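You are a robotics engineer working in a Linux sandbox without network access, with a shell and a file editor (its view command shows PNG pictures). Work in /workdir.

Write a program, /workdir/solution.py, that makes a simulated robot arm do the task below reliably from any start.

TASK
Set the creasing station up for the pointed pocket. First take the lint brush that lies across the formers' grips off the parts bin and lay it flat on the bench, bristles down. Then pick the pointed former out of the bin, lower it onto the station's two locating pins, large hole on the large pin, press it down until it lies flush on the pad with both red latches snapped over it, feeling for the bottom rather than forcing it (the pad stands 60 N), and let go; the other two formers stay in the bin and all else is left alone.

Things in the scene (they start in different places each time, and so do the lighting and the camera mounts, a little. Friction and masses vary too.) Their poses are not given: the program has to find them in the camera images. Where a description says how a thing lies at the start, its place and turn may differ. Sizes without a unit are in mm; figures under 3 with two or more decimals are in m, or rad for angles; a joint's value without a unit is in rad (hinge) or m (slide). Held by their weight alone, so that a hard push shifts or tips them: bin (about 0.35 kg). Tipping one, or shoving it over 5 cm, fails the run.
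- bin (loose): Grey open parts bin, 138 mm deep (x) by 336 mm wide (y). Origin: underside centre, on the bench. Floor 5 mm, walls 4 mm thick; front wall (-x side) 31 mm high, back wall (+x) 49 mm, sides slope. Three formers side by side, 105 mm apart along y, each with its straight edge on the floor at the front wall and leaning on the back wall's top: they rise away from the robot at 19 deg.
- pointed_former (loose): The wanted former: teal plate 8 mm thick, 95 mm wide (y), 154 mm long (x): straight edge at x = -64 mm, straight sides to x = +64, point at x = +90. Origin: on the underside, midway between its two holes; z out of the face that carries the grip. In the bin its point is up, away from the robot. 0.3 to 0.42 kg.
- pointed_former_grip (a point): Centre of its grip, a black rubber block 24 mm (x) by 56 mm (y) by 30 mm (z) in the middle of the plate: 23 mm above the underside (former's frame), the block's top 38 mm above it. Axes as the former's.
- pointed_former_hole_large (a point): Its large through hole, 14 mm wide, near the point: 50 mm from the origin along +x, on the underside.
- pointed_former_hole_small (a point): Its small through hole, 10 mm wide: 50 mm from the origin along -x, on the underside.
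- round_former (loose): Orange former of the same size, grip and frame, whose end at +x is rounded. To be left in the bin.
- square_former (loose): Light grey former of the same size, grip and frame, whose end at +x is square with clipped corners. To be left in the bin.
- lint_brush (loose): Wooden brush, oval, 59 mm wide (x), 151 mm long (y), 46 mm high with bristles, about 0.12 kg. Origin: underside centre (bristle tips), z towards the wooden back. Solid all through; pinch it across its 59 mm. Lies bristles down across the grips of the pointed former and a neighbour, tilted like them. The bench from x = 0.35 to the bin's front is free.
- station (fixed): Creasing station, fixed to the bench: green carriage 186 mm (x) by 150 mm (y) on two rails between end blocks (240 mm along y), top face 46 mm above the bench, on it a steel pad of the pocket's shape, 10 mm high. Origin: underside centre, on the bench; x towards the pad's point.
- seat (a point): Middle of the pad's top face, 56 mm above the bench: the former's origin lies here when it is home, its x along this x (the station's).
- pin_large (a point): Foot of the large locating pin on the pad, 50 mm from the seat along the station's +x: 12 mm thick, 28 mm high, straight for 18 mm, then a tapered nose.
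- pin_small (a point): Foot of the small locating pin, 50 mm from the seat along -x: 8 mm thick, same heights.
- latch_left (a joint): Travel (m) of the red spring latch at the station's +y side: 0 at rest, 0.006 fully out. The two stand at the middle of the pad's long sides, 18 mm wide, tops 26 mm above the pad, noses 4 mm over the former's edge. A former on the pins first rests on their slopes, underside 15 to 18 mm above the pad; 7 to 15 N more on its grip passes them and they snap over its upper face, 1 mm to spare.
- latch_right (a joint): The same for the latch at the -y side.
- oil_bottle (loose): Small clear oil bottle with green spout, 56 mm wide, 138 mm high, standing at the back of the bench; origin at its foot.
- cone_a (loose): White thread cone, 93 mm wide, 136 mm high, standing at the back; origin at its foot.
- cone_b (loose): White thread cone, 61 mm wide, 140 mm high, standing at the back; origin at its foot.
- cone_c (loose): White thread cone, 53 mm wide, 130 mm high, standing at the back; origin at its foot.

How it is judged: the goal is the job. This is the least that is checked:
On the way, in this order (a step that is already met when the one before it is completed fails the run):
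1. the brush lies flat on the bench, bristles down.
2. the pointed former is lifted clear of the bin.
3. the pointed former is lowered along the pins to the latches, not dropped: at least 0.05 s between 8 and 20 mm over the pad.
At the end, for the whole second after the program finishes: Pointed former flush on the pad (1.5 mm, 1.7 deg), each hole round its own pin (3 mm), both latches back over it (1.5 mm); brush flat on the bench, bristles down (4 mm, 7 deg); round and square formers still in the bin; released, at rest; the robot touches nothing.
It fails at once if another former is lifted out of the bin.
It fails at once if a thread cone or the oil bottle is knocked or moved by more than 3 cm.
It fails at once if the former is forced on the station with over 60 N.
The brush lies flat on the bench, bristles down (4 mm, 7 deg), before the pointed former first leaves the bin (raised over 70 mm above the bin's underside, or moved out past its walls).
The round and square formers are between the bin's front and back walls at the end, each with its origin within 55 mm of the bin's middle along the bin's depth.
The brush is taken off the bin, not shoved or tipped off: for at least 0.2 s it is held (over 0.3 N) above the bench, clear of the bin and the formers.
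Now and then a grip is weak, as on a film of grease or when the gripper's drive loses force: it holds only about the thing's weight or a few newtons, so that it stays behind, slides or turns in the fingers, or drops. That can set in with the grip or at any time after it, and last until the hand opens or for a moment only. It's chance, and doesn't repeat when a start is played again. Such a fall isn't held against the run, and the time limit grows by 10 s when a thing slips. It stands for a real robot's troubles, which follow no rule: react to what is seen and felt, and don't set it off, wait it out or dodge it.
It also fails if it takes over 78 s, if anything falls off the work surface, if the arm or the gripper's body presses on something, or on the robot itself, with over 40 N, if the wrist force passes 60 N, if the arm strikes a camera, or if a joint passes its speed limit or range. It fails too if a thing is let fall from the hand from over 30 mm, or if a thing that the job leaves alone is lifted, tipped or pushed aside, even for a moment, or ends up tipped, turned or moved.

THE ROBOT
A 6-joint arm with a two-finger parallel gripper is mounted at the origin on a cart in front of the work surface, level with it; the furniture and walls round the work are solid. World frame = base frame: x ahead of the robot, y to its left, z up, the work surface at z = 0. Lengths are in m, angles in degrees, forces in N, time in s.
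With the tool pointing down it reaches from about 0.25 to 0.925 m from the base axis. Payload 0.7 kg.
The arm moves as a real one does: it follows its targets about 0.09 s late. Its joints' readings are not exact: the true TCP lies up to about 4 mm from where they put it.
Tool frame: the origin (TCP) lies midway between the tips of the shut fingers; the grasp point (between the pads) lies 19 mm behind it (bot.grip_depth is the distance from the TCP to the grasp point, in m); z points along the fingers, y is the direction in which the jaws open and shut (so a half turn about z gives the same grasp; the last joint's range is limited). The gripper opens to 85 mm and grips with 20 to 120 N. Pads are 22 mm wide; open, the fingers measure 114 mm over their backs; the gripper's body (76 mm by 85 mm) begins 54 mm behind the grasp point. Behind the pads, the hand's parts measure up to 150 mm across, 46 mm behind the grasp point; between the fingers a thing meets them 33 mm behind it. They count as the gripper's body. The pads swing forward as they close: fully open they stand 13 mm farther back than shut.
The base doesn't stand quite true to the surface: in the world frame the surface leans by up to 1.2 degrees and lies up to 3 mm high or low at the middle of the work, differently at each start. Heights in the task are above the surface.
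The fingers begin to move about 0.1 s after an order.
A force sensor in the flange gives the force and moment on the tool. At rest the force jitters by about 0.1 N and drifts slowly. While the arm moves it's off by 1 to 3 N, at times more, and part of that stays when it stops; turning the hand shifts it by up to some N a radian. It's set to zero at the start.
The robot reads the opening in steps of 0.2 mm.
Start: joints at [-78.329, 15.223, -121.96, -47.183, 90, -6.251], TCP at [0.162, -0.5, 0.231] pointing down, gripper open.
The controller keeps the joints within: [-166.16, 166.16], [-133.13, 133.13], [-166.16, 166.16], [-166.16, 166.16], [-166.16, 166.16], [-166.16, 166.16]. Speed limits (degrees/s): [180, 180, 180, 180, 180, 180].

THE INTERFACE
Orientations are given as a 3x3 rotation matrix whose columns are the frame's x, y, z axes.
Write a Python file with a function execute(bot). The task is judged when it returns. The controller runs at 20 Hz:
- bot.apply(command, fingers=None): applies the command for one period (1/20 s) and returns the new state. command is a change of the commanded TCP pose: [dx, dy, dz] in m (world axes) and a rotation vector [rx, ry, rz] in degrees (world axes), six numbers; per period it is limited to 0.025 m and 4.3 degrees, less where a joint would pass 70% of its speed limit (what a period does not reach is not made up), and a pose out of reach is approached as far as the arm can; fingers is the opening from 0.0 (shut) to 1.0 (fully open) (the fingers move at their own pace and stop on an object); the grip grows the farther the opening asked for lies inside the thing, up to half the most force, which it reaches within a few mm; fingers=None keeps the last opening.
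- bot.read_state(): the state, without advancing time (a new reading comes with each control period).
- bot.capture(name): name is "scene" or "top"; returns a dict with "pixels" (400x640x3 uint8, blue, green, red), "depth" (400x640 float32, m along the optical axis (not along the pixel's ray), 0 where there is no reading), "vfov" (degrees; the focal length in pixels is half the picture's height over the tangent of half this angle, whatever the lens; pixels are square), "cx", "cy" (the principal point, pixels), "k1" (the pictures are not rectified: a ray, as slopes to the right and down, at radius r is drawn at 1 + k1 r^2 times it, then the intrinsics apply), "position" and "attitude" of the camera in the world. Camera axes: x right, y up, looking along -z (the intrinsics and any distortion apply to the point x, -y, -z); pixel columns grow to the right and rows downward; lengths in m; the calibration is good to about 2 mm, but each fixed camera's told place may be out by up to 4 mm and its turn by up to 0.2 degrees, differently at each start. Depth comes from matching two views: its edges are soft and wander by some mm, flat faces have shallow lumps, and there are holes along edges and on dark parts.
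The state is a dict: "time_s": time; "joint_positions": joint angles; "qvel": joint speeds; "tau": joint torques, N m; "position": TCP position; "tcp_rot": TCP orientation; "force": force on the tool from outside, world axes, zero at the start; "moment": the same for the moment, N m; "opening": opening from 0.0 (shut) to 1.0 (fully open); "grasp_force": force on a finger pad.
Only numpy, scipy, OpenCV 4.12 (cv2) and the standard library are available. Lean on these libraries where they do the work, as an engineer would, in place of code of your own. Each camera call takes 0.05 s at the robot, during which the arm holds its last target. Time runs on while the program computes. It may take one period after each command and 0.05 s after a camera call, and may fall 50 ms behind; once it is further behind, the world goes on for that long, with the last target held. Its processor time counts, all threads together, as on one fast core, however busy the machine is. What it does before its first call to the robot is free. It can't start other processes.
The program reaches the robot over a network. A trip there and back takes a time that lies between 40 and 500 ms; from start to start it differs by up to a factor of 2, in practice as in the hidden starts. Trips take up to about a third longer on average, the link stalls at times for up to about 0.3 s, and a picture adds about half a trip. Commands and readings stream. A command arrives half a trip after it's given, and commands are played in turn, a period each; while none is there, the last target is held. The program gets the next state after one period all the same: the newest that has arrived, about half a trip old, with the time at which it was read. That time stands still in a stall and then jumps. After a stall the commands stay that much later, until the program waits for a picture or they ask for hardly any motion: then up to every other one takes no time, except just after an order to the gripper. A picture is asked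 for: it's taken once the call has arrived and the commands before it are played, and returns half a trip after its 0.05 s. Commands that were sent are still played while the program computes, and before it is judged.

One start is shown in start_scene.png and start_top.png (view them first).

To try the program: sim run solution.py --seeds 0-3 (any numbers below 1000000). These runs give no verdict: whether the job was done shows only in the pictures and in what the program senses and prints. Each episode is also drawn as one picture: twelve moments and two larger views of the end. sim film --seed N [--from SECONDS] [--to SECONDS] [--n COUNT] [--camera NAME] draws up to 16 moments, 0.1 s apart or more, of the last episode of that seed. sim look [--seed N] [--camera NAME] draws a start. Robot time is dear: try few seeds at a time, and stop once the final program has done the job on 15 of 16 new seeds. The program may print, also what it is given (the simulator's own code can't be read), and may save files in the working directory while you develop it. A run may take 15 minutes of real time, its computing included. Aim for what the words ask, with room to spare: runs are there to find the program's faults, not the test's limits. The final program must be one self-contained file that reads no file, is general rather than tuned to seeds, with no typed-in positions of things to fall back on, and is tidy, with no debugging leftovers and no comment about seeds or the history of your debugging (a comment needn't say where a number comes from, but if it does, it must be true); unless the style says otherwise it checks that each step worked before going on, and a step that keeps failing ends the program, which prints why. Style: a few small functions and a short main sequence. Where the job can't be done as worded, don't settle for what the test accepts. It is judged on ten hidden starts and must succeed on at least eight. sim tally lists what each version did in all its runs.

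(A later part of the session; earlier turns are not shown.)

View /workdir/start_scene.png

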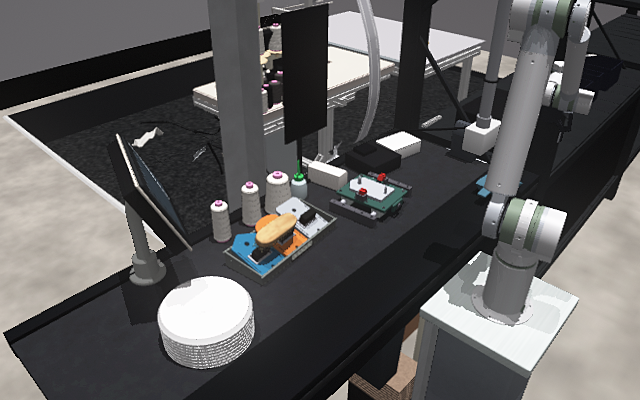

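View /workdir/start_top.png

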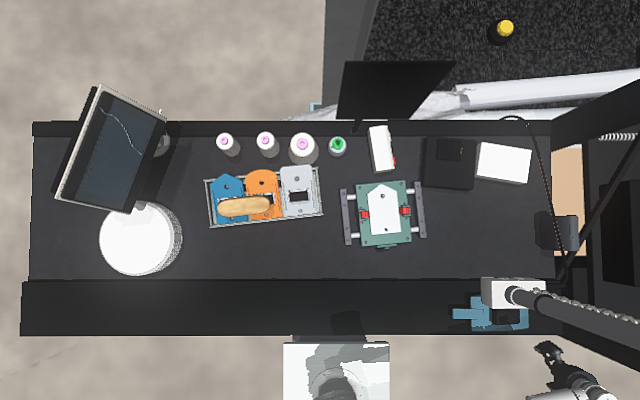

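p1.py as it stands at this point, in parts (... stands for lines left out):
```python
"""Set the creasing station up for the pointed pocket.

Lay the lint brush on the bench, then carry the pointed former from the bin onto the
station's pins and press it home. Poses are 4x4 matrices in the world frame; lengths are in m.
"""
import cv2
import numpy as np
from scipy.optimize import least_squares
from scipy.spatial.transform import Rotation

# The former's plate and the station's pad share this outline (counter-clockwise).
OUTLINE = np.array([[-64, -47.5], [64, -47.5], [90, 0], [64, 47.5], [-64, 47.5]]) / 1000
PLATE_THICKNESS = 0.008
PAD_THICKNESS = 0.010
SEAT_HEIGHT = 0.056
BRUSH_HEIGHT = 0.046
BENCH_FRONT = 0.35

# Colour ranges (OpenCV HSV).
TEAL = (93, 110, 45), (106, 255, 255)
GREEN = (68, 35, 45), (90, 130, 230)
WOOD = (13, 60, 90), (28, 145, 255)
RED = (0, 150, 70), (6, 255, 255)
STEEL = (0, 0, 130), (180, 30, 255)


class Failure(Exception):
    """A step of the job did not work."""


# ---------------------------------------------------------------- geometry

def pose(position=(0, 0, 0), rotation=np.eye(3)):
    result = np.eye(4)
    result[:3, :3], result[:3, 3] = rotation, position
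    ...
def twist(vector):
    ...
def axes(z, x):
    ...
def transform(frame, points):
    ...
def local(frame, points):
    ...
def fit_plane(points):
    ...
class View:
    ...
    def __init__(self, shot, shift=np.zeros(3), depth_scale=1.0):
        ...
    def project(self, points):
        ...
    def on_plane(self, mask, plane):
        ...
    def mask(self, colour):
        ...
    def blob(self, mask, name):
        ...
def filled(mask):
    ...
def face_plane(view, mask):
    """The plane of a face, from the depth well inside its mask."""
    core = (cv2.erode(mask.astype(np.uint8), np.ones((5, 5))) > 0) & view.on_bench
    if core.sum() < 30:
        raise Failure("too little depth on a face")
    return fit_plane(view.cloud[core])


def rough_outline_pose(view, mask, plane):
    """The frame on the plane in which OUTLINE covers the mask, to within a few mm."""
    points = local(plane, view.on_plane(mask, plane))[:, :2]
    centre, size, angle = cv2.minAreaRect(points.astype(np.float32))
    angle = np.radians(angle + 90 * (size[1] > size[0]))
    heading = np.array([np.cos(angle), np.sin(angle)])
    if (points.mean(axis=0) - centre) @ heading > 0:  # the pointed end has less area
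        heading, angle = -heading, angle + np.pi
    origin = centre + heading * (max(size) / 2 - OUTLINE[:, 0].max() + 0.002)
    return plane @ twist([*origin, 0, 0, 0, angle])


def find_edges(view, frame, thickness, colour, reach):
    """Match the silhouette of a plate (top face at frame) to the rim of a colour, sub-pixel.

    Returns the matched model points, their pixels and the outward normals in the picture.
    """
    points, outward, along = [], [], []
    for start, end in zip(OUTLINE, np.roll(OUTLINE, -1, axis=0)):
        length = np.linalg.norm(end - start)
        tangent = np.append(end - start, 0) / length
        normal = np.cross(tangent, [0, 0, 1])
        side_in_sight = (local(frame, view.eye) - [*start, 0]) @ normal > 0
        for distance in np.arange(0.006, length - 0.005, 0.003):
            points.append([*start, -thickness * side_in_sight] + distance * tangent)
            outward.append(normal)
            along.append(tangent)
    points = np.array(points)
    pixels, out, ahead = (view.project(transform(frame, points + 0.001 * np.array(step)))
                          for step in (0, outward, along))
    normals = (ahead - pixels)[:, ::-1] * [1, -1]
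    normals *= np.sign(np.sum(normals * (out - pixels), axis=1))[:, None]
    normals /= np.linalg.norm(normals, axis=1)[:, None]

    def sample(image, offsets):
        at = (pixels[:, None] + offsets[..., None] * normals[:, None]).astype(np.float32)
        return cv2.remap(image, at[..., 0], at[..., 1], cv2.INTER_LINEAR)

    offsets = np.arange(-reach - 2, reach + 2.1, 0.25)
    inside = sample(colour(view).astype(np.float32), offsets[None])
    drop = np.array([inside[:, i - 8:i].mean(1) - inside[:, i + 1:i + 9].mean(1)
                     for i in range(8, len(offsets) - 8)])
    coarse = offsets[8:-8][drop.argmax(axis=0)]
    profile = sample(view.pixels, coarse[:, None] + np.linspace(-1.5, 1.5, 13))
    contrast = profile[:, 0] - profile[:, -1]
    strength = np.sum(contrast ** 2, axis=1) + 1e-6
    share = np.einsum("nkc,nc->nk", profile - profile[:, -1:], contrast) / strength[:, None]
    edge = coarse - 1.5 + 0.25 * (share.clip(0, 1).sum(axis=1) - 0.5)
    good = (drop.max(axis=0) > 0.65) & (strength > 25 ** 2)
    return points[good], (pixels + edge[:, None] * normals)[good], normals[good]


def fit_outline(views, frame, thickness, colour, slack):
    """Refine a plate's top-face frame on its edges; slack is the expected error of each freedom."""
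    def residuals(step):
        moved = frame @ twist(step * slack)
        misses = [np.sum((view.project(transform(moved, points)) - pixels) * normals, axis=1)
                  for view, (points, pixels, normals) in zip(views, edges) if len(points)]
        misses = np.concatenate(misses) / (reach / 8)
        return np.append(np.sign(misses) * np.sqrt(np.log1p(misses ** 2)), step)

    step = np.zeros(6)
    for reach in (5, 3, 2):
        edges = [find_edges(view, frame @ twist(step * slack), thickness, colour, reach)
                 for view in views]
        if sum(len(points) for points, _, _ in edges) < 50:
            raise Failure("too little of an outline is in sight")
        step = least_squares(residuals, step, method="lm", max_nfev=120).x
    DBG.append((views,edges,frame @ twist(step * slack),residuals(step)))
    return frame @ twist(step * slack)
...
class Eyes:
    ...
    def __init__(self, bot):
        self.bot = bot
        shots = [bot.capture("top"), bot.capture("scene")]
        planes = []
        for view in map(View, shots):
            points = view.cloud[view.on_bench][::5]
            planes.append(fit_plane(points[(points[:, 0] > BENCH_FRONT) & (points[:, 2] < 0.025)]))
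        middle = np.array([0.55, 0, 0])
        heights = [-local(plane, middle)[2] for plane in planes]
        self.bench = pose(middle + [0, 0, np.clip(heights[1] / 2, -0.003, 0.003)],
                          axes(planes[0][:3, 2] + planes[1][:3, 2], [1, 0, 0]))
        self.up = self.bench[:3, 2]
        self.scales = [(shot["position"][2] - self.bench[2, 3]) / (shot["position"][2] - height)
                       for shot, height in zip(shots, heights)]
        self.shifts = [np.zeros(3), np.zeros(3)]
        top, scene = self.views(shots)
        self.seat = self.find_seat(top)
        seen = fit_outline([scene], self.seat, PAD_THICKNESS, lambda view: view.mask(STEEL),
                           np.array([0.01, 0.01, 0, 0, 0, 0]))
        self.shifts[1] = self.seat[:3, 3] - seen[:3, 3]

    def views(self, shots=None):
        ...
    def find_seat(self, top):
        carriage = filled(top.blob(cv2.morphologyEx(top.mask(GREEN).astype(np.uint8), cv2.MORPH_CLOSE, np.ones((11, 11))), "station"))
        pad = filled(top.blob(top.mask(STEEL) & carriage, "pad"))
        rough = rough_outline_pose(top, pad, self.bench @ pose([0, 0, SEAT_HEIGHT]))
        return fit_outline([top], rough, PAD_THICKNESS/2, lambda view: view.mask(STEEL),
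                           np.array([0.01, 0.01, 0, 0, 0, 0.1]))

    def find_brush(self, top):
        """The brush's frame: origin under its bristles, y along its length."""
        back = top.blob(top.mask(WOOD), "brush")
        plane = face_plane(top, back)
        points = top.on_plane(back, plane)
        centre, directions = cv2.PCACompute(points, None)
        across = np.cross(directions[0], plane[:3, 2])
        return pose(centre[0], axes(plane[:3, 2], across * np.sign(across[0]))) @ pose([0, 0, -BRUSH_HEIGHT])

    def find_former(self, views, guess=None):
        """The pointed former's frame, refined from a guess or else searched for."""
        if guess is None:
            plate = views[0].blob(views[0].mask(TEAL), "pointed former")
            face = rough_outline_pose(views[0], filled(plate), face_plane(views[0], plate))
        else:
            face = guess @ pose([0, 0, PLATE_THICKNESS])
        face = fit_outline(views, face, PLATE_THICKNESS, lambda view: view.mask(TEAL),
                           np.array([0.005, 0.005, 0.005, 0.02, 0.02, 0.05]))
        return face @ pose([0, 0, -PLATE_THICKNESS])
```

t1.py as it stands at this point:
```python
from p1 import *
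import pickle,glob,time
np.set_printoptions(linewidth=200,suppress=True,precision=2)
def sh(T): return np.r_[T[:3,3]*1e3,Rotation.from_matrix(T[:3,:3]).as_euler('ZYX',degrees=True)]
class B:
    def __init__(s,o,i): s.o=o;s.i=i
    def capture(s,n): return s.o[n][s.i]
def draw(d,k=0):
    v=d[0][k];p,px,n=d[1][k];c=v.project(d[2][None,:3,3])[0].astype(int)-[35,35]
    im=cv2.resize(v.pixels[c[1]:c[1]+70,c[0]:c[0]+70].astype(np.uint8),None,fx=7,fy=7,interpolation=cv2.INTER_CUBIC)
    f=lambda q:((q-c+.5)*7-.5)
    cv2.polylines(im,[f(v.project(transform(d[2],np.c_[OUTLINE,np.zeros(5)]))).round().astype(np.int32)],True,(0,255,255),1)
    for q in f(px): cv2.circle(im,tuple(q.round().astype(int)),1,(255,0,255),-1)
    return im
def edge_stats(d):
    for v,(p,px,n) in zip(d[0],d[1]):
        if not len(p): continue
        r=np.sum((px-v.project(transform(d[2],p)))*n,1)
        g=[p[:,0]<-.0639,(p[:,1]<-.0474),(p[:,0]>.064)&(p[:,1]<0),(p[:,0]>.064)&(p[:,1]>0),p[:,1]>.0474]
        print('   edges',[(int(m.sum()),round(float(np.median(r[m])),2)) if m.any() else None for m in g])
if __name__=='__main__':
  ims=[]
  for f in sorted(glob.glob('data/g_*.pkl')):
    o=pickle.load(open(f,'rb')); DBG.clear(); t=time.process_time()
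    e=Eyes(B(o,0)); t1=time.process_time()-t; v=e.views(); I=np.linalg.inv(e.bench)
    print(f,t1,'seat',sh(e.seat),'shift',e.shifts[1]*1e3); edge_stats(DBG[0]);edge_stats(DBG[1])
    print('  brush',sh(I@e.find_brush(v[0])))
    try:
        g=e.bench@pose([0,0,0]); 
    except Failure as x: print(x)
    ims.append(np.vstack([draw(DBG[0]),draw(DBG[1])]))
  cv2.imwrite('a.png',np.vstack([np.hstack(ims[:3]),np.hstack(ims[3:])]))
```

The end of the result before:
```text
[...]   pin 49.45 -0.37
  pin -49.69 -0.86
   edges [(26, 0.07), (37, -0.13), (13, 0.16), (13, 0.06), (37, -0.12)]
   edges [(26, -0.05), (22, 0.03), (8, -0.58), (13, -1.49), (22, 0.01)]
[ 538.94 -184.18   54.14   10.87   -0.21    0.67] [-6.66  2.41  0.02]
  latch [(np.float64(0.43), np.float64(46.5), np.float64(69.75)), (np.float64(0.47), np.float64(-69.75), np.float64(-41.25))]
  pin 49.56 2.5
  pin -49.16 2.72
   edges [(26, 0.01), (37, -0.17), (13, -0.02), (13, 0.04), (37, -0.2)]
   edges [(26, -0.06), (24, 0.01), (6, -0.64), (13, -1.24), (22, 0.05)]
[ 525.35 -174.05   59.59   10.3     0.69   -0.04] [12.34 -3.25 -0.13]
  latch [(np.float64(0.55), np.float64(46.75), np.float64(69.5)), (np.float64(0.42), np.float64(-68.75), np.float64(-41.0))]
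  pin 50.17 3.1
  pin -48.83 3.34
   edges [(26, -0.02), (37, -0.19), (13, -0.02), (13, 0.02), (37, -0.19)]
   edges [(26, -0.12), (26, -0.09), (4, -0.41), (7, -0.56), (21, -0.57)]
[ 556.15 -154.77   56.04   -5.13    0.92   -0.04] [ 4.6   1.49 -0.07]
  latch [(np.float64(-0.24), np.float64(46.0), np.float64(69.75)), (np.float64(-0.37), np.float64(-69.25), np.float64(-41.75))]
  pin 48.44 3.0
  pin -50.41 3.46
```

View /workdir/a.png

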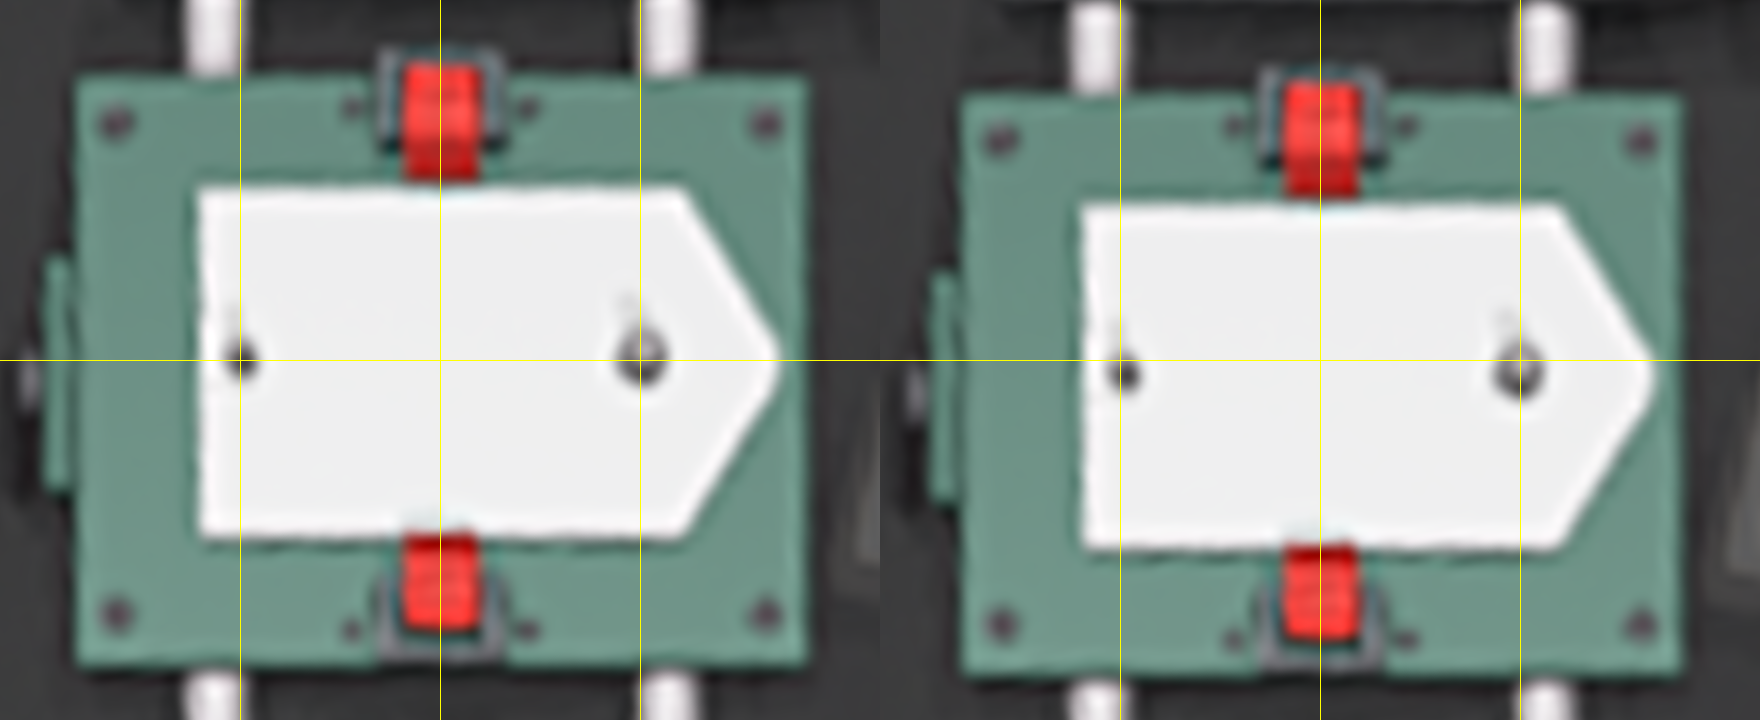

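```bash
cd /workdir; python3 - <<'E'
s=open('p1.py').read()
s=s.replace('''# The former's plate and the station's pad share this outline (counter-clockwise).
OUTLINE = np.array([[-64, -47.5], [64, -47.5], [90, 0], [64, 47.5], [-64, 47.5]]) / 1000
PLATE_THICKNESS = 0.008
PAD_THICKNESS = 0.010
''','''PLATE_THICKNESS = 0.008
''')
s=s.replace('''

class Failure''','''
# Flat things: outline (counter-clockwise), colour, and the height of the sides that share the
# colour. The pad's sides are bright or dark with the lighting, so they are not relied on.
Plate = namedtuple("Plate", "name outline colour sides")
FORMER = Plate("pointed former", np.array(
    [[-64, -47.5], [64, -47.5], [90, 0], [64, 47.5], [-64, 47.5]]) / 1000, TEAL, PLATE_THICKNESS)
PAD = Plate("pad", np.array(
    [[-60, -43.5], [61.6, -43.5], [85.4, 0], [61.6, 43.5], [-60, 43.5]]) / 1000, STEEL, 0)


class Failure''')
s=s.replace('import cv2\n','from collections import namedtuple\n\nimport cv2\n')
s=s.replace('rough_outline_pose(view, mask, plane)','rough_outline_pose(view, mask, plane, plate)').replace('in which OUTLINE covers',"in which the plate's outline covers").replace('OUTLINE[:, 0].max()','plate.outline[:, 0].max()')
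s=s.replace('find_edges(view, frame, thickness, colour, reach)','find_edges(view, frame, plate, reach)').replace('zip(OUTLINE, np.roll(OUTLINE,','zip(plate.outline, np.roll(plate.outline,')
s=s.replace('''        side_in_sight = (local(frame, view.eye) - [*start, 0]) @ normal > 0
''','''        sight = local(frame, view.eye) - [*start, 0]
        facing = sight @ normal / np.linalg.norm(sight)
        if facing > 0.3 and not plate.sides:
            continue
''').replace('-thickness * side_in_sight','-plate.sides * (facing > 0)').replace('colour(view).astype','view.mask(plate.colour).astype')
s=s.replace('fit_outline(views, frame, thickness, colour, slack)','fit_outline(views, frame, plate, slack)').replace('thickness, colour, reach)\n                 for view','plate, reach) for view').replace('< 50:','< 35:').replace('"too little of an outline is in sight"','f"too little of the {plate.name} is in sight"')
s=s.replace('''PAD_THICKNESS, lambda view: view.mask(STEEL),
                           np.array([0.01, 0.01, 0, 0, 0, 0]))''','PAD, np.array([0.005, 0.005, 0.005, 0, 0, 0]))')
s=s.replace('''PAD_THICKNESS/2, lambda view: view.mask(STEEL),
                           np''','PAD, np').replace('SEAT_HEIGHT]))','SEAT_HEIGHT]), PAD)')
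s=s.replace('''PLATE_THICKNESS, lambda view: view.mask(TEAL),
                           np''','FORMER, np').replace('face_plane(views[0], plate))','face_plane(views[0], plate), FORMER)')
s=s.replace('residuals(step)))','plate))')
s=s.replace('''        plane = face_plane(top, back)
        points = top.on_plane(back, plane)
        centre, directions = cv2.PCACompute(points, None)
        across = np.cross(directions[0], plane[:3, 2])
        return pose(centre[0], axes(plane[:3, 2], across * np.sign(across[0]))) @ pose([0, 0, -BRUSH_HEIGHT])
''','''        plane = face_plane(top, back)
        centre, directions = cv2.PCACompute(top.on_plane(back, plane), None)
        across = np.cross(directions[0], self.up)
        across *= np.sign(across[0])
        normal = plane[:3, 2]
        height = local(self.bench, centre[0])[2]
        if height > BRUSH_ON_GRIPS:  # depth is too lumpy to better the known slope
            normal = axes(self.up, across) @ [-np.sin(FORMER_SLOPE), 0, np.cos(FORMER_SLOPE)]
        return pose(centre[0], axes(normal, across)) @ pose([0, 0, -BRUSH_HEIGHT])
''').replace('BENCH_FRONT = 0.35','BRUSH_ON_GRIPS = 0.095  # its back is at least this high while it lies on the grips\nFORMER_SLOPE = np.radians(19)\nBENCH_FRONT = 0.35')
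open('p1.py','w').write(s)
t=open('t1.py').read()
t=t.replace('np.c_[OUTLINE,','np.c_[d[3].outline,')
t=t.replace("g=[p[:,0]<-.0639,(p[:,1]<-.0474),(p[:,0]>.064)&(p[:,1]<0),(p[:,0]>.064)&(p[:,1]>0),p[:,1]>.0474]","O=d[3].outline;g=[p[:,0]<O[0,0]+1e-4,(p[:,1]<O[0,1]+1e-4),(p[:,0]>O[1,0])&(p[:,1]<0),(p[:,0]>O[1,0])&(p[:,1]>0),p[:,1]>-O[0,1]-1e-4]")
open('t1.py','w').write(t)
E
python3 t1.py
```

View /workdir/a.png

```text
data/g_489781.pkl 0.278244563 seat [ 552.28 -172.77   55.46    6.36   -1.22    0.1 ] shift [-4.6  -2.66  0.68]
   edges [(26, 0.05), (37, -0.05), (13, 0.04), (13, 0.07), (37, -0.04)]
   edges [None, (37, -0.03), (11, 0.14), (13, -0.05), None]
  brush [-39.34 286.31  62.28  -0.41 -19.    -0.  ]
data/g_493602.pkl 0.24610589799999993 seat [ 539.28 -149.39   53.9     8.95   -0.14    1.01] shift [-5.12 -2.54 -0.9 ]
   edges [(26, -0.01), (37, -0.12), (13, 0.05), (13, 0.01), (37, -0.13)]
   edges [None, (36, -0.01), (10, 0.11), (13, -0.04), None]
  brush [ -7.97 287.97  61.86  -3.15 -19.    -0.  ]
data/g_497089.pkl 0.24064433799999985 seat [ 510.64 -181.24   51.91    4.37   -0.28    1.  ] shift [ 1.38 -2.12  6.94]
   edges [(26, 0.03), (37, -0.07), (13, 0.07), (13, 0.02), (37, -0.07)]
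   edges [None, (37, -0.04), (13, 0.25), (13, -0.16), None]
  brush [-36.65 293.84  62.69  -7.42 -19.    -0.  ]
data/g_515736.pkl 0.23491710300000035 seat [ 538.93 -183.77   54.15   10.88   -0.21    0.67] shift [6.78 3.36 3.31]
   edges [(26, 0.09), (37, 0.04), (13, 0.21), (13, 0.09), (37, 0.02)]
   edges [None, (37, -0.01), (12, 0.06), (13, -0.04), None]
  brush [-18.7  305.64  63.25  -8.95 -19.    -0.  ]
data/g_535448.pkl 0.23113535400000007 seat [ 525.34 -173.72   59.59   10.32    0.69   -0.04] shift [-5.32 -0.79 -3.36]
   edges [(26, 0.03), (37, -0.06), (13, 0.01), (13, 0.06), (37, -0.06)]
   edges [None, (37, -0.02), (11, 0.08), (13, -0.05), None]
  brush [ 19.68 256.67  62.6   -5.65 -19.     0.  ]
data/g_540312.pkl 0.2254929320000003 seat [ 556.18 -154.47   56.04   -5.16    0.92   -0.04] shift [-2.83 -1.39  0.38]
   edges [(26, -0.03), (37, -0.1), (13, 0.04), (13, -0.03), (37, -0.09)]
   edges [None, (37, -0.03), (12, 0.15), (13, -0.03), None]
  brush [-45.43 268.89  64.65   8.45 -19.     0.  ]
```

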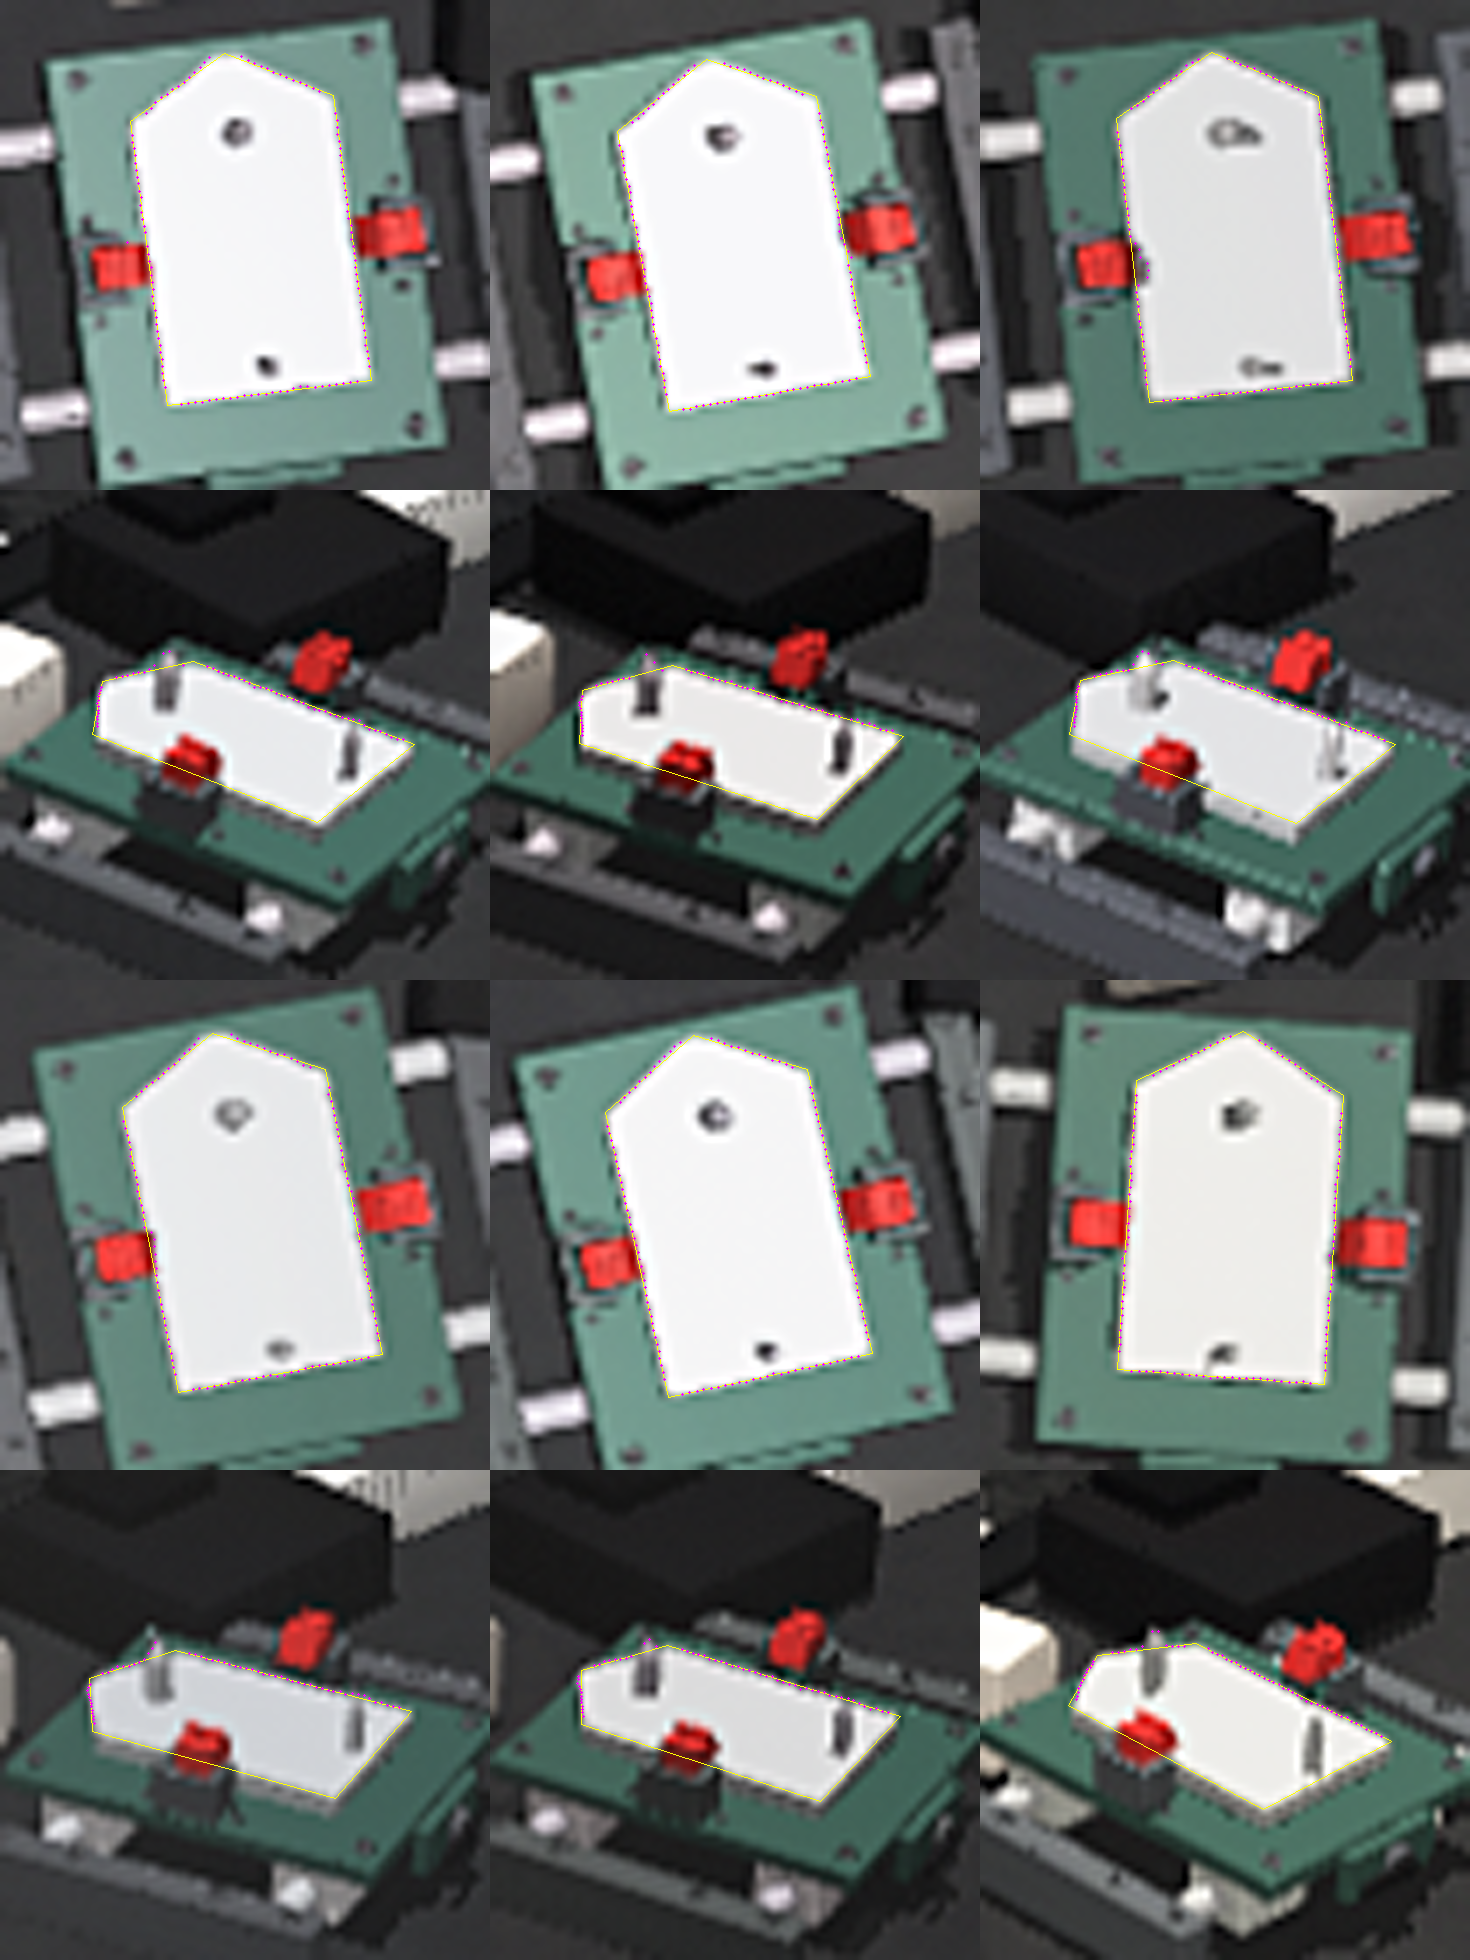

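```bash
cd /workdir; cat > p2.py <<'E'


# ---------------------------------------------------------------- motion

class Arm:
    """Streams smooth moves and keeps track of the commanded pose."""

    def __init__(self, bot):
        self.bot = bot
        self.state = bot.read_state()
        self.target = self.measured()
        self.held_width = None

    def measured(self):
        return pose(self.state["position"], self.state["tcp_rot"])

    def width(self):
        return self.state["opening"] * FULL_OPENING

    def step(self, goal, width=None):
        turn = Rotation.from_matrix(goal[:3, :3] @ self.target[:3, :3].T).as_rotvec(degrees=True)
        command = np.append(goal[:3, 3] - self.target[:3, 3], turn)
        self.state = self.bot.apply(command, None if width is None else width / FULL_OPENING)
        self.target = goal
        if self.held_width and self.width() < self.held_width - 0.006:
            raise Failure("it slipped out of the fingers")

    def rest(self, periods=6):
        """Hold still; returns the force felt at the end."""
        forces = []
        for _ in range(periods):
            self.step(self.target)
            forces.append(self.state["force"])
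        return np.mean(forces[-2:], axis=0)

    def move(self, goal, speed=0.35, width=None):
        """Move in a straight line, and stop if the hand runs into something."""
        start, before = self.target, self.state["force"]
        shift = goal[:3, 3] - start[:3, 3]
        turn = Rotation.from_matrix(goal[:3, :3] @ start[:3, :3].T).as_rotvec()
        length = np.linalg.norm(shift)
        duration = max(1.57 * length / speed, 1.57 * np.linalg.norm(turn), 2 * np.sqrt(length), 0.2)
        for phase in np.linspace(0, np.pi, int(duration / PERIOD) + 2)[1:]:
            share = (1 - np.cos(phase)) / 2
            self.step(pose(start[:3, 3] + share * shift,
                           Rotation.from_rotvec(share * turn).as_matrix() @ start[:3, :3]), width)
            if np.linalg.norm(self.state["force"] - before) > 25:
                raise Failure("the hand ran into something")

    def shift(self, offset, **options):
        self.move(pose(offset) @ self.target, **options)

    def touch(self, direction, reach, speed, force):
        """Creep along the direction until that force resists; returns where it was first felt."""
        zero = self.rest()
        for _ in range(int(reach / speed / PERIOD)):
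            self.step(pose(direction * speed * PERIOD) @ self.target)
            if (zero - self.state["force"]) @ direction > force:
                return self.measured()
        raise Failure("felt nothing where there should be something")

    def grip(self, width):
        """Close gently on a thing of about this width, then squeeze."""
        for opening in np.arange(self.width(), width - 0.014, -0.003):
            self.step(self.target, opening)
        self.rest(8)
        if abs(self.width() - width) > 0.007:
            raise Failure(f"the fingers closed to {self.width() * 1000:.0f} mm")
        self.held_width = self.width()

    def release(self, width):
        self.held_width = None
        self.step(self.target, width)
        self.rest(10)


def hand_on(thing, height):
    """The TCP pose that pinches a thing across its x, fingertips at a height in its frame."""
    grasp = thing @ pose([0, 0, height], axes(np.array([0, 0, -1]), [0, -1, 0]))
    wrist = np.arctan2(grasp[1, 3], grasp[0, 3]) - np.arctan2(grasp[1, 0], grasp[0, 0])
    if np.cos(wrist - np.radians(60)) < 0:
        grasp = grasp @ twist([0, 0, 0, 0, 0, np.pi])
    return grasp


FULL_OPENING=0.085; PERIOD=0.05
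DOWN=axes(np.array([0,0,-1]),[0,-1,0])
def execute(bot):
    eyes=Eyes(bot); arm=Arm(bot); up=eyes.up
    top,_=eyes.views(); brush=eyes.find_brush(top)
    arm.move(pose([0.13,-0.30,0.23],DOWN))
    arm.move(pose([0.30,-0.10,0.23],DOWN))
    g=hand_on(brush,0.018); n=brush[:3,2]
    arm.move(pose(n*.06)@g); arm.move(g,speed=.1); mark('brush at'); arm.rest()
    arm.grip(.059); mark('gripped'); arm.shift(up*.03,speed=.1); arm.rest(); mark('lifted')
    spot=pose([0.392,brush[1,3]-.03,0]); spot=eyes.bench@pose([*local(eyes.bench,spot[:3,3])[:2],0])
    p=hand_on(spot,.018)
    arm.move(pose(up*.09)@p); arm.move(pose(up*.015)@p); mark('lower')
    arm.touch(-up,.03,.008,4); arm.rest(); mark('down'); eyes.views(); arm.release(.075); arm.shift(up*.1)
    arm.move(pose([0.30,-0.10,0.2],DOWN)); arm.rest()
    v=eyes.views(); I=np.linalg.inv(eyes.bench); print('brush',sh(I@eyes.find_brush(v[0])),sh(I@spot))
    f=eyes.find_former(v); print('former',sh(I@f)); n=f[:3,2]
    g=hand_on(f,.016)
    arm.move(pose(n*.06)@g,width=.05); arm.move(pose(n*.003)@g,speed=.1); mark('feel')
    c=arm.touch(-n,.025,.008,3); mark('felt'); print('touch',local(f,c[:3,3])*1e3)
    arm.move(pose(n*.006)@c); arm.rest(); arm.grip(.024); mark('gripped')
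    held=np.linalg.inv(arm.target)@f
    arm.shift(up*.05+f[:3,0]*.004,speed=.1); arm.rest(); mark('lifted')
    H=np.linalg.inv(held)
    via=eyes.seat@pose([0,0,.06]); via[:2,3]=min(f[0,3],eyes.seat[0,3])-.03,f[1,3]
    arm.move(via@H); arm.move(eyes.seat@pose([-.0,0,.06])@H); arm.move(eyes.seat@pose([0,0,.04])@H)
    S=np.linalg.inv(eyes.seat)
    for i in range(3):
        arm.rest(); f=eyes.find_former(eyes.views(),arm.target@held); print('hover',sh(S@f))
        held=np.linalg.inv(arm.target)@f
        arm.move(eyes.seat@pose([0,0,.035])@np.linalg.inv(held))
    mark('press'); z=arm.rest()
    for i in range(300):
        F=eyes.seat[:3,:3].T@(arm.state['force']-z)
        d=np.r_[np.clip(np.sign(F[:2])*(abs(F[:2])-1.5).clip(0)*2e-5,-2e-4,2e-4),-.0002]
        arm.step(pose(eyes.seat[:3,:3]@d)@arm.target)
        if F[2]>22: break
    arm.rest(); mark('bottom'); print('end',sh(S@arm.measured()@held),sh(S@eyes.find_former(eyes.views(),arm.target@held)))
    arm.shift(up*.001); arm.release(.04); arm.shift(up*.08); arm.move(pose([0.30,-0.10,0.2],DOWN)); arm.rest()
    print('final',sh(S@eyes.find_former(eyes.views())))
E
cat > logw.py <<'E'

import pickle as _pk
np.set_printoptions(linewidth=200,suppress=True,precision=2)
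def sh(T): return np.r_[T[:3,3]*1e3,Rotation.from_matrix(T[:3,:3]).as_euler('ZYX',degrees=True)]
LOG=dict(st=[],shots=[],marks=[])
def mark(s): LOG['marks'].append((len(LOG['st']),s))
class _B:
    def __init__(s,b): s.b=b; s.grip_depth=b.grip_depth
    def read_state(s): return s.b.read_state()
    def apply(s,c,fingers=None):
        r=s.b.apply(c,fingers); LOG['st'].append(dict(r,cmd=np.array(c),f=fingers)); return r
    def capture(s,n):
        r=s.b.capture(n); LOG['shots'].append((n,len(LOG['st']),r)); return r
_ex=execute
def execute(bot):
    try: _ex(_B(bot))
    finally:
        k=int(LOG['shots'][0][2]['position'][0]*1e6); print('log',k)
        _pk.dump(LOG,open('data/r_%d.pkl'%k,'wb'))
E
cat p1.py p2.py logw.py > dev.py; sim run dev.py --seeds 0
cat > tr.py <<'E'
import pickle,sys,numpy as np
np.set_printoptions(linewidth=200,suppress=True,precision=1,floatmode='fixed')
L=pickle.load(open('data/r_%s.pkl'%sys.argv[1],'rb')); M=dict(L['marks'])
a,b,k=map(float,sys.argv[2:5])
c=np.cumsum([s['cmd'][:3] for s in L['st']],0)+L['st'][0]['position']
for i,s in enumerate(L['st']):
    if a<=s['time_s']<=b and (i%k==0 or i in M): print('%.2f'%s['time_s'],s['position']*1e3,(c[i]-s['position'])*1e3,s['force'],s['moment']*100,'%.1f %.0f'%(s['opening']*85,s['grasp_force']),M.get(i,''))
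E
```

```text
seed 0: stopped at 7.47 s: the program stopped with an error, or used up its computing time (7.47 s, 0.24 s of it while the program computed)
  peaks (forces smoothed over 0.04 s; joint_speed as a share of its limit): {'wrist_N': 9.16, 'joint_speed': 0.37}
  printed:
    Traceback (most recent call last):
      File "/workdir/dev.py", line 404, in execute
        try: _ex(_B(bot))
             ~~~^^^^^^^^^
      File "/workdir/dev.py", line 358, in execute
        arm.grip(.059); mark('gripped'); arm.shift(up*.03,speed=.1); arm.rest(); mark('lifted')
        ~~~~~~~~^^^^^^
      File "/workdir/dev.py", line 331, in grip
        raise Failure(f"the fingers closed to {self.width() * 1000:.0f} mm")
    program.Failure: the fingers closed to 51 mm
    log 515736
seed 0 drawn, picture: /workdir/pics/film_7_0.png
1 run
```

```bash
cd /workdir; python3 tr.py 515736 0 9 2
```

View /workdir/pics/film_7_0.png

```text
0.88 [ 161.5 -499.2  230.8] [-0.2  1.4 -0.0] [0.1 0.2 0.1] [-0.3 -0.0  0.6] 85.0 0 
0.98 [ 161.5 -499.2  230.8] [-1.9 12.0 -0.0] [ 0.0 -0.0  0.1] [ 0.7 -0.2 -0.0] 85.0 0 
1.08 [ 161.0 -497.0  230.9] [-4.6 29.9 -0.3] [-0.1 -0.8  0.2] [-9.6 -1.1 -0.5] 85.0 0 
1.18 [ 158.2 -483.1  230.3] [-6.1 43.5  0.2] [ 0.7 -1.3 -0.4] [-3.7 -0.4  0.2] 85.0 0 
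1.27 [ 154.2 -462.9  230.3] [-7.2 55.1  0.1] [-0.7 -1.2  0.1] [-6.3  0.2 -0.2] 85.0 0 
1.38 [ 149.2 -431.8  230.4] [-7.3 56.7 -0.1] [ 1.9  1.9 -0.2] [-1.2 -3.2 -0.2] 85.0 0 
1.48 [ 144.2 -399.5  230.5] [-7.1 54.4 -0.4] [ 1.5 -0.0  0.5] [-3.0 -1.7 -0.3] 85.0 0 
1.58 [ 139.3 -367.4  230.7] [-6.0 46.4 -0.6] [1.6 1.0 0.3] [ 1.0 -6.0  0.6] 85.0 0 
1.68 [ 135.1 -339.4  231.1] [-4.2 34.0 -1.1] [ 0.9 -0.4 -0.7] [ 1.8 -4.3 -0.1] 85.0 0 
1.78 [ 132.0 -318.6  232.0] [-2.0 18.6 -2.0] [-0.6  0.7 -0.4] [ 1.9 -6.1  0.0] 85.0 0 
1.88 [ 130.1 -306.0  232.2] [ 2.8  9.4 -2.2] [ 2.3 -0.2 -0.8] [ 4.5 -4.1 -1.0] 85.0 0 
1.98 [ 130.4 -301.5  231.8] [11.0 14.9 -1.8] [ 1.9 -1.2 -0.4] [-2.3 -4.0  0.4] 85.0 0 
2.08 [ 135.3 -295.4  230.8] [19.6 24.6 -0.8] [ 0.8 -1.8 -0.3] [-7.2 -0.7 -1.0] 85.0 0 
2.18 [ 145.5 -283.1  230.4] [27.0 33.1 -0.4] [ 0.0 -1.1 -0.5] [-7.1 -2.7 -1.0] 85.0 0 
2.28 [ 160.6 -265.7  230.5] [32.4 39.8 -0.5] [2.8 0.7 0.3] [-2.1 -5.2  2.3] 85.0 0 
2.38 [ 179.4 -243.9  230.7] [35.6 43.9 -0.7] [ 0.6 -1.9 -1.5] [-3.9 -3.9  0.1] 85.0 0 
2.48 [ 200.6 -219.1  230.9] [36.4 45.0 -0.9] [ 0.8 -1.6 -1.2] [-4.6 -3.3  0.2] 85.0 0 
2.58 [ 222.9 -193.1  231.1] [34.6 43.1 -1.1] [ 1.5 -0.6 -0.0] [-0.5 -6.8 -0.0] 85.0 0 
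2.68 [ 243.4 -166.3  230.9] [31.7 37.1 -0.9] [ 1.7 -1.2 -1.2] [-4.7 -7.7 -1.4] 85.0 0 
2.77 [ 259.3 -143.1  229.3] [29.3 29.7  0.7] [ 2.8  0.7 -2.7] [ 2.7 -4.3 -0.3] 85.0 0 
2.88 [ 276.9 -122.1  229.4] [20.2 18.6  0.6] [ 2.5 -1.7  0.1] [ 1.3 -8.6 -0.7] 85.0 0 
2.98 [ 288.0 -108.9  229.3] [12.0  8.9  0.7] [ 2.5 -0.2 -0.4] [ 3.5 -8.5  1.0] 85.0 0 
3.08 [ 295.5 -100.1  229.2] [5.7 2.4 0.3] [ 2.7  0.7 -0.1] [ 1.6 -9.3 -1.0] 85.0 0 
3.18 [298.3 -98.4 229.6] [ 6.2  7.5 -1.6] [ 1.5 -1.5 -0.6] [-5.5 -5.4 -1.3] 85.0 0 
3.28 [301.6 -96.2 230.0] [ 8.6 16.4 -4.3] [ 1.4 -1.3 -0.3] [-3.8 -2.4  0.6] 85.0 0 
3.38 [308.1 -89.6 230.2] [ 9.8 25.1 -7.9] [ 1.8 -1.5 -0.3] [-5.3 -7.0  0.9] 85.0 0 
3.48 [314.3 -78.6 228.1] [13.2 33.0 -9.9] [ 1.7 -1.2 -0.7] [-6.2 -2.1 -1.1] 85.0 0 
3.58 [323.4 -60.9 224.3] [ 15.4  37.6 -10.9] [ 1.9 -1.6 -0.0] [-3.7 -3.4  0.6] 85.0 0 
3.67 [332.8 -42.5 220.4] [ 18.7  44.4 -12.5] [ 0.3 -1.8 -0.2] [-2.8 -1.0 -0.5] 85.0 0 
3.78 [345.8 -17.0 215.0] [ 19.6  46.4 -13.1] [ 2.1 -2.0  1.5] [-4.3 -0.5  0.2] 85.0 0 
3.88 [358.8   9.4 209.2] [ 21.3  49.1 -13.7] [ 3.8 -1.8  0.1] [-4.3 -4.1 -1.0] 85.0 0 
3.98 [370.0  37.7 201.1] [ 25.3  50.9 -12.1] [ 0.1 -0.7  1.5] [-1.9  3.7  0.2] 85.0 0 
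4.08 [384.2  67.2 194.2] [ 26.5  51.9 -11.8] [ 3.0 -3.3  0.6] [-3.9  1.6 -0.1] 85.0 0 
4.18 [399.5  97.4 187.5] [ 26.4  51.8 -11.7] [ 2.8 -3.7  0.4] [-2.5  3.8 -1.2] 85.0 0 
4.28 [414.8 127.8 180.8] [ 25.8  50.5 -11.2] [ 2.4 -1.4  0.5] [-2.5  4.4  0.2] 85.0 0 
4.38 [429.8 157.6 174.1] [ 24.7  48.1 -10.6] [-0.3  0.1 -0.1] [-2.5  7.1 -0.9] 85.0 0 
4.47 [443.1 183.9 168.3] [ 24.1  47.0 -10.2] [ 3.2  0.5 -1.0] [-1.7  6.9 -0.7] 85.0 0 
4.58 [457.7 213.0 161.9] [20.8 40.2 -8.7] [ 3.2 -1.7  0.5] [-2.0  5.4 -0.9] 85.0 0 
4.68 [470.0 237.4 156.6] [18.1 34.9 -7.4] [ 1.9 -4.3  1.7] [-2.9  7.8 -0.4] 85.0 0 
4.78 [481.0 258.9 152.3] [14.8 28.6 -6.5] [ 1.8 -2.0  0.3] [-0.7  9.4  0.7] 85.0 0 
4.88 [490.4 277.0 149.1] [11.0 21.7 -5.7] [ 3.6 -2.1  1.9] [-0.5  8.4 -0.1] 85.0 0 
4.98 [497.4 290.9 145.9] [ 7.4 14.5 -4.0] [ 4.2 -1.8  1.9] [-2.4  8.9 -1.2] 85.0 0 
5.08 [502.4 300.7 143.6] [ 3.6  7.0 -2.2] [ 2.7 -1.1 -0.0] [ 0.7 11.3  0.4] 85.0 0 
5.18 [505.2 306.0 142.3] [ 1.4  1.6 -2.4] [ 2.2 -2.4  0.9] [-1.9 11.5 -1.6] 85.0 0 
5.28 [506.0 307.2 141.7] [ 2.0  0.2 -6.3] [ 3.1 -1.9  1.2] [-3.0 10.5 -0.7] 85.0 0 
5.38 [506.2 307.3 138.9] [  4.1  -0.2 -10.3] [ 2.8 -0.8  1.9] [-1.4  9.8 -0.5] 85.0 0 
5.48 [507.8 308.2 134.0] [  5.5  -1.5 -14.0] [ 2.6 -1.9  1.4] [-1.3  9.8 -0.7] 85.0 0 
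5.58 [509.8 308.9 126.3] [  6.6  -2.5 -15.6] [ 1.8 -1.2  2.0] [-0.3 12.3 -0.1] 85.0 0 
5.67 [512.8 308.2 117.9] [  6.7  -2.3 -16.3] [ 3.5 -1.3  2.2] [-2.1 10.3 -0.6] 85.0 0 
5.78 [516.7 307.0 107.5] [  5.5  -1.4 -13.7] [ 3.2 -2.4  2.0] [-0.8  9.2  0.7] 85.0 0 
5.88 [520.0 306.0  98.7] [  4.2  -0.6 -10.6] [ 3.1 -2.4  2.3] [-3.0  8.9 -2.1] 85.0 0 
5.98 [522.7 305.3  91.4] [ 2.5 -0.1 -6.4] [ 3.1 -0.3  2.0] [ 0.2 11.1  1.1] 85.0 0 
6.08 [524.4 304.9  86.6] [ 0.9  0.3 -2.0] [ 2.9 -0.1  0.2] [ 0.6 12.0  0.7] 85.0 0 brush at
6.17 [525.2 304.8  84.8] [ 0.2  0.5 -0.1] [ 2.9 -1.1  1.4] [-0.8  9.3  0.7] 85.0 0 
6.28 [525.4 304.8  84.8] [-0.0  0.4 -0.2] [ 2.6 -1.2  0.8] [-1.3  9.1  0.1] 85.0 0 
6.38 [525.4 304.8  84.8] [-0.0  0.4 -0.2] [ 3.1 -1.1  0.9] [-1.9  8.9  0.6] 85.0 0 
6.48 [525.4 304.9  84.8] [-0.0  0.4 -0.2] [ 3.0 -1.1  1.0] [-1.8  9.4  0.1] 85.0 0 
6.58 [525.4 304.9  84.8] [-0.0  0.4 -0.2] [ 3.4 -1.1  1.2] [-0.1  8.5 -0.6] 83.6 0 
6.68 [525.4 304.9  84.8] [-0.0  0.4 -0.2] [ 3.5 -1.2  1.1] [-1.0  9.2 -0.0] 77.8 0 
6.78 [525.4 304.9  84.8] [-0.0  0.4 -0.2] [ 1.9 -1.5  2.4] [-3.0 32.6 -0.9] 71.6 1 
6.88 [525.2 305.2  84.8] [ 0.2  0.0 -0.1] [-2.9  0.9  3.8] [ 20.8 102.9   5.8] 66.7 2 
6.98 [525.1 305.3  84.8] [ 0.2 -0.0 -0.1] [-3.3  1.2  3.8] [23.5 94.2  4.8] 59.7 2 
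7.08 [525.1 305.3  84.8] [ 0.2 -0.0 -0.1] [-2.6  0.9  3.2] [23.6 89.9  4.5] 53.8 2 
7.18 [525.6 305.4  85.4] [-0.3 -0.2 -0.7] [-1.9 -2.2  8.0] [-24.2  62.9 -17.1] 50.5 61 
7.28 [525.6 305.4  85.4] [-0.3 -0.2 -0.7] [-1.4 -2.3  7.7] [-24.6  63.1 -16.7] 50.5 61 
7.38 [525.6 305.4  85.4] [-0.3 -0.2 -0.7] [-1.4 -2.7  8.0] [-24.8  62.2 -16.7] 50.5 61
```

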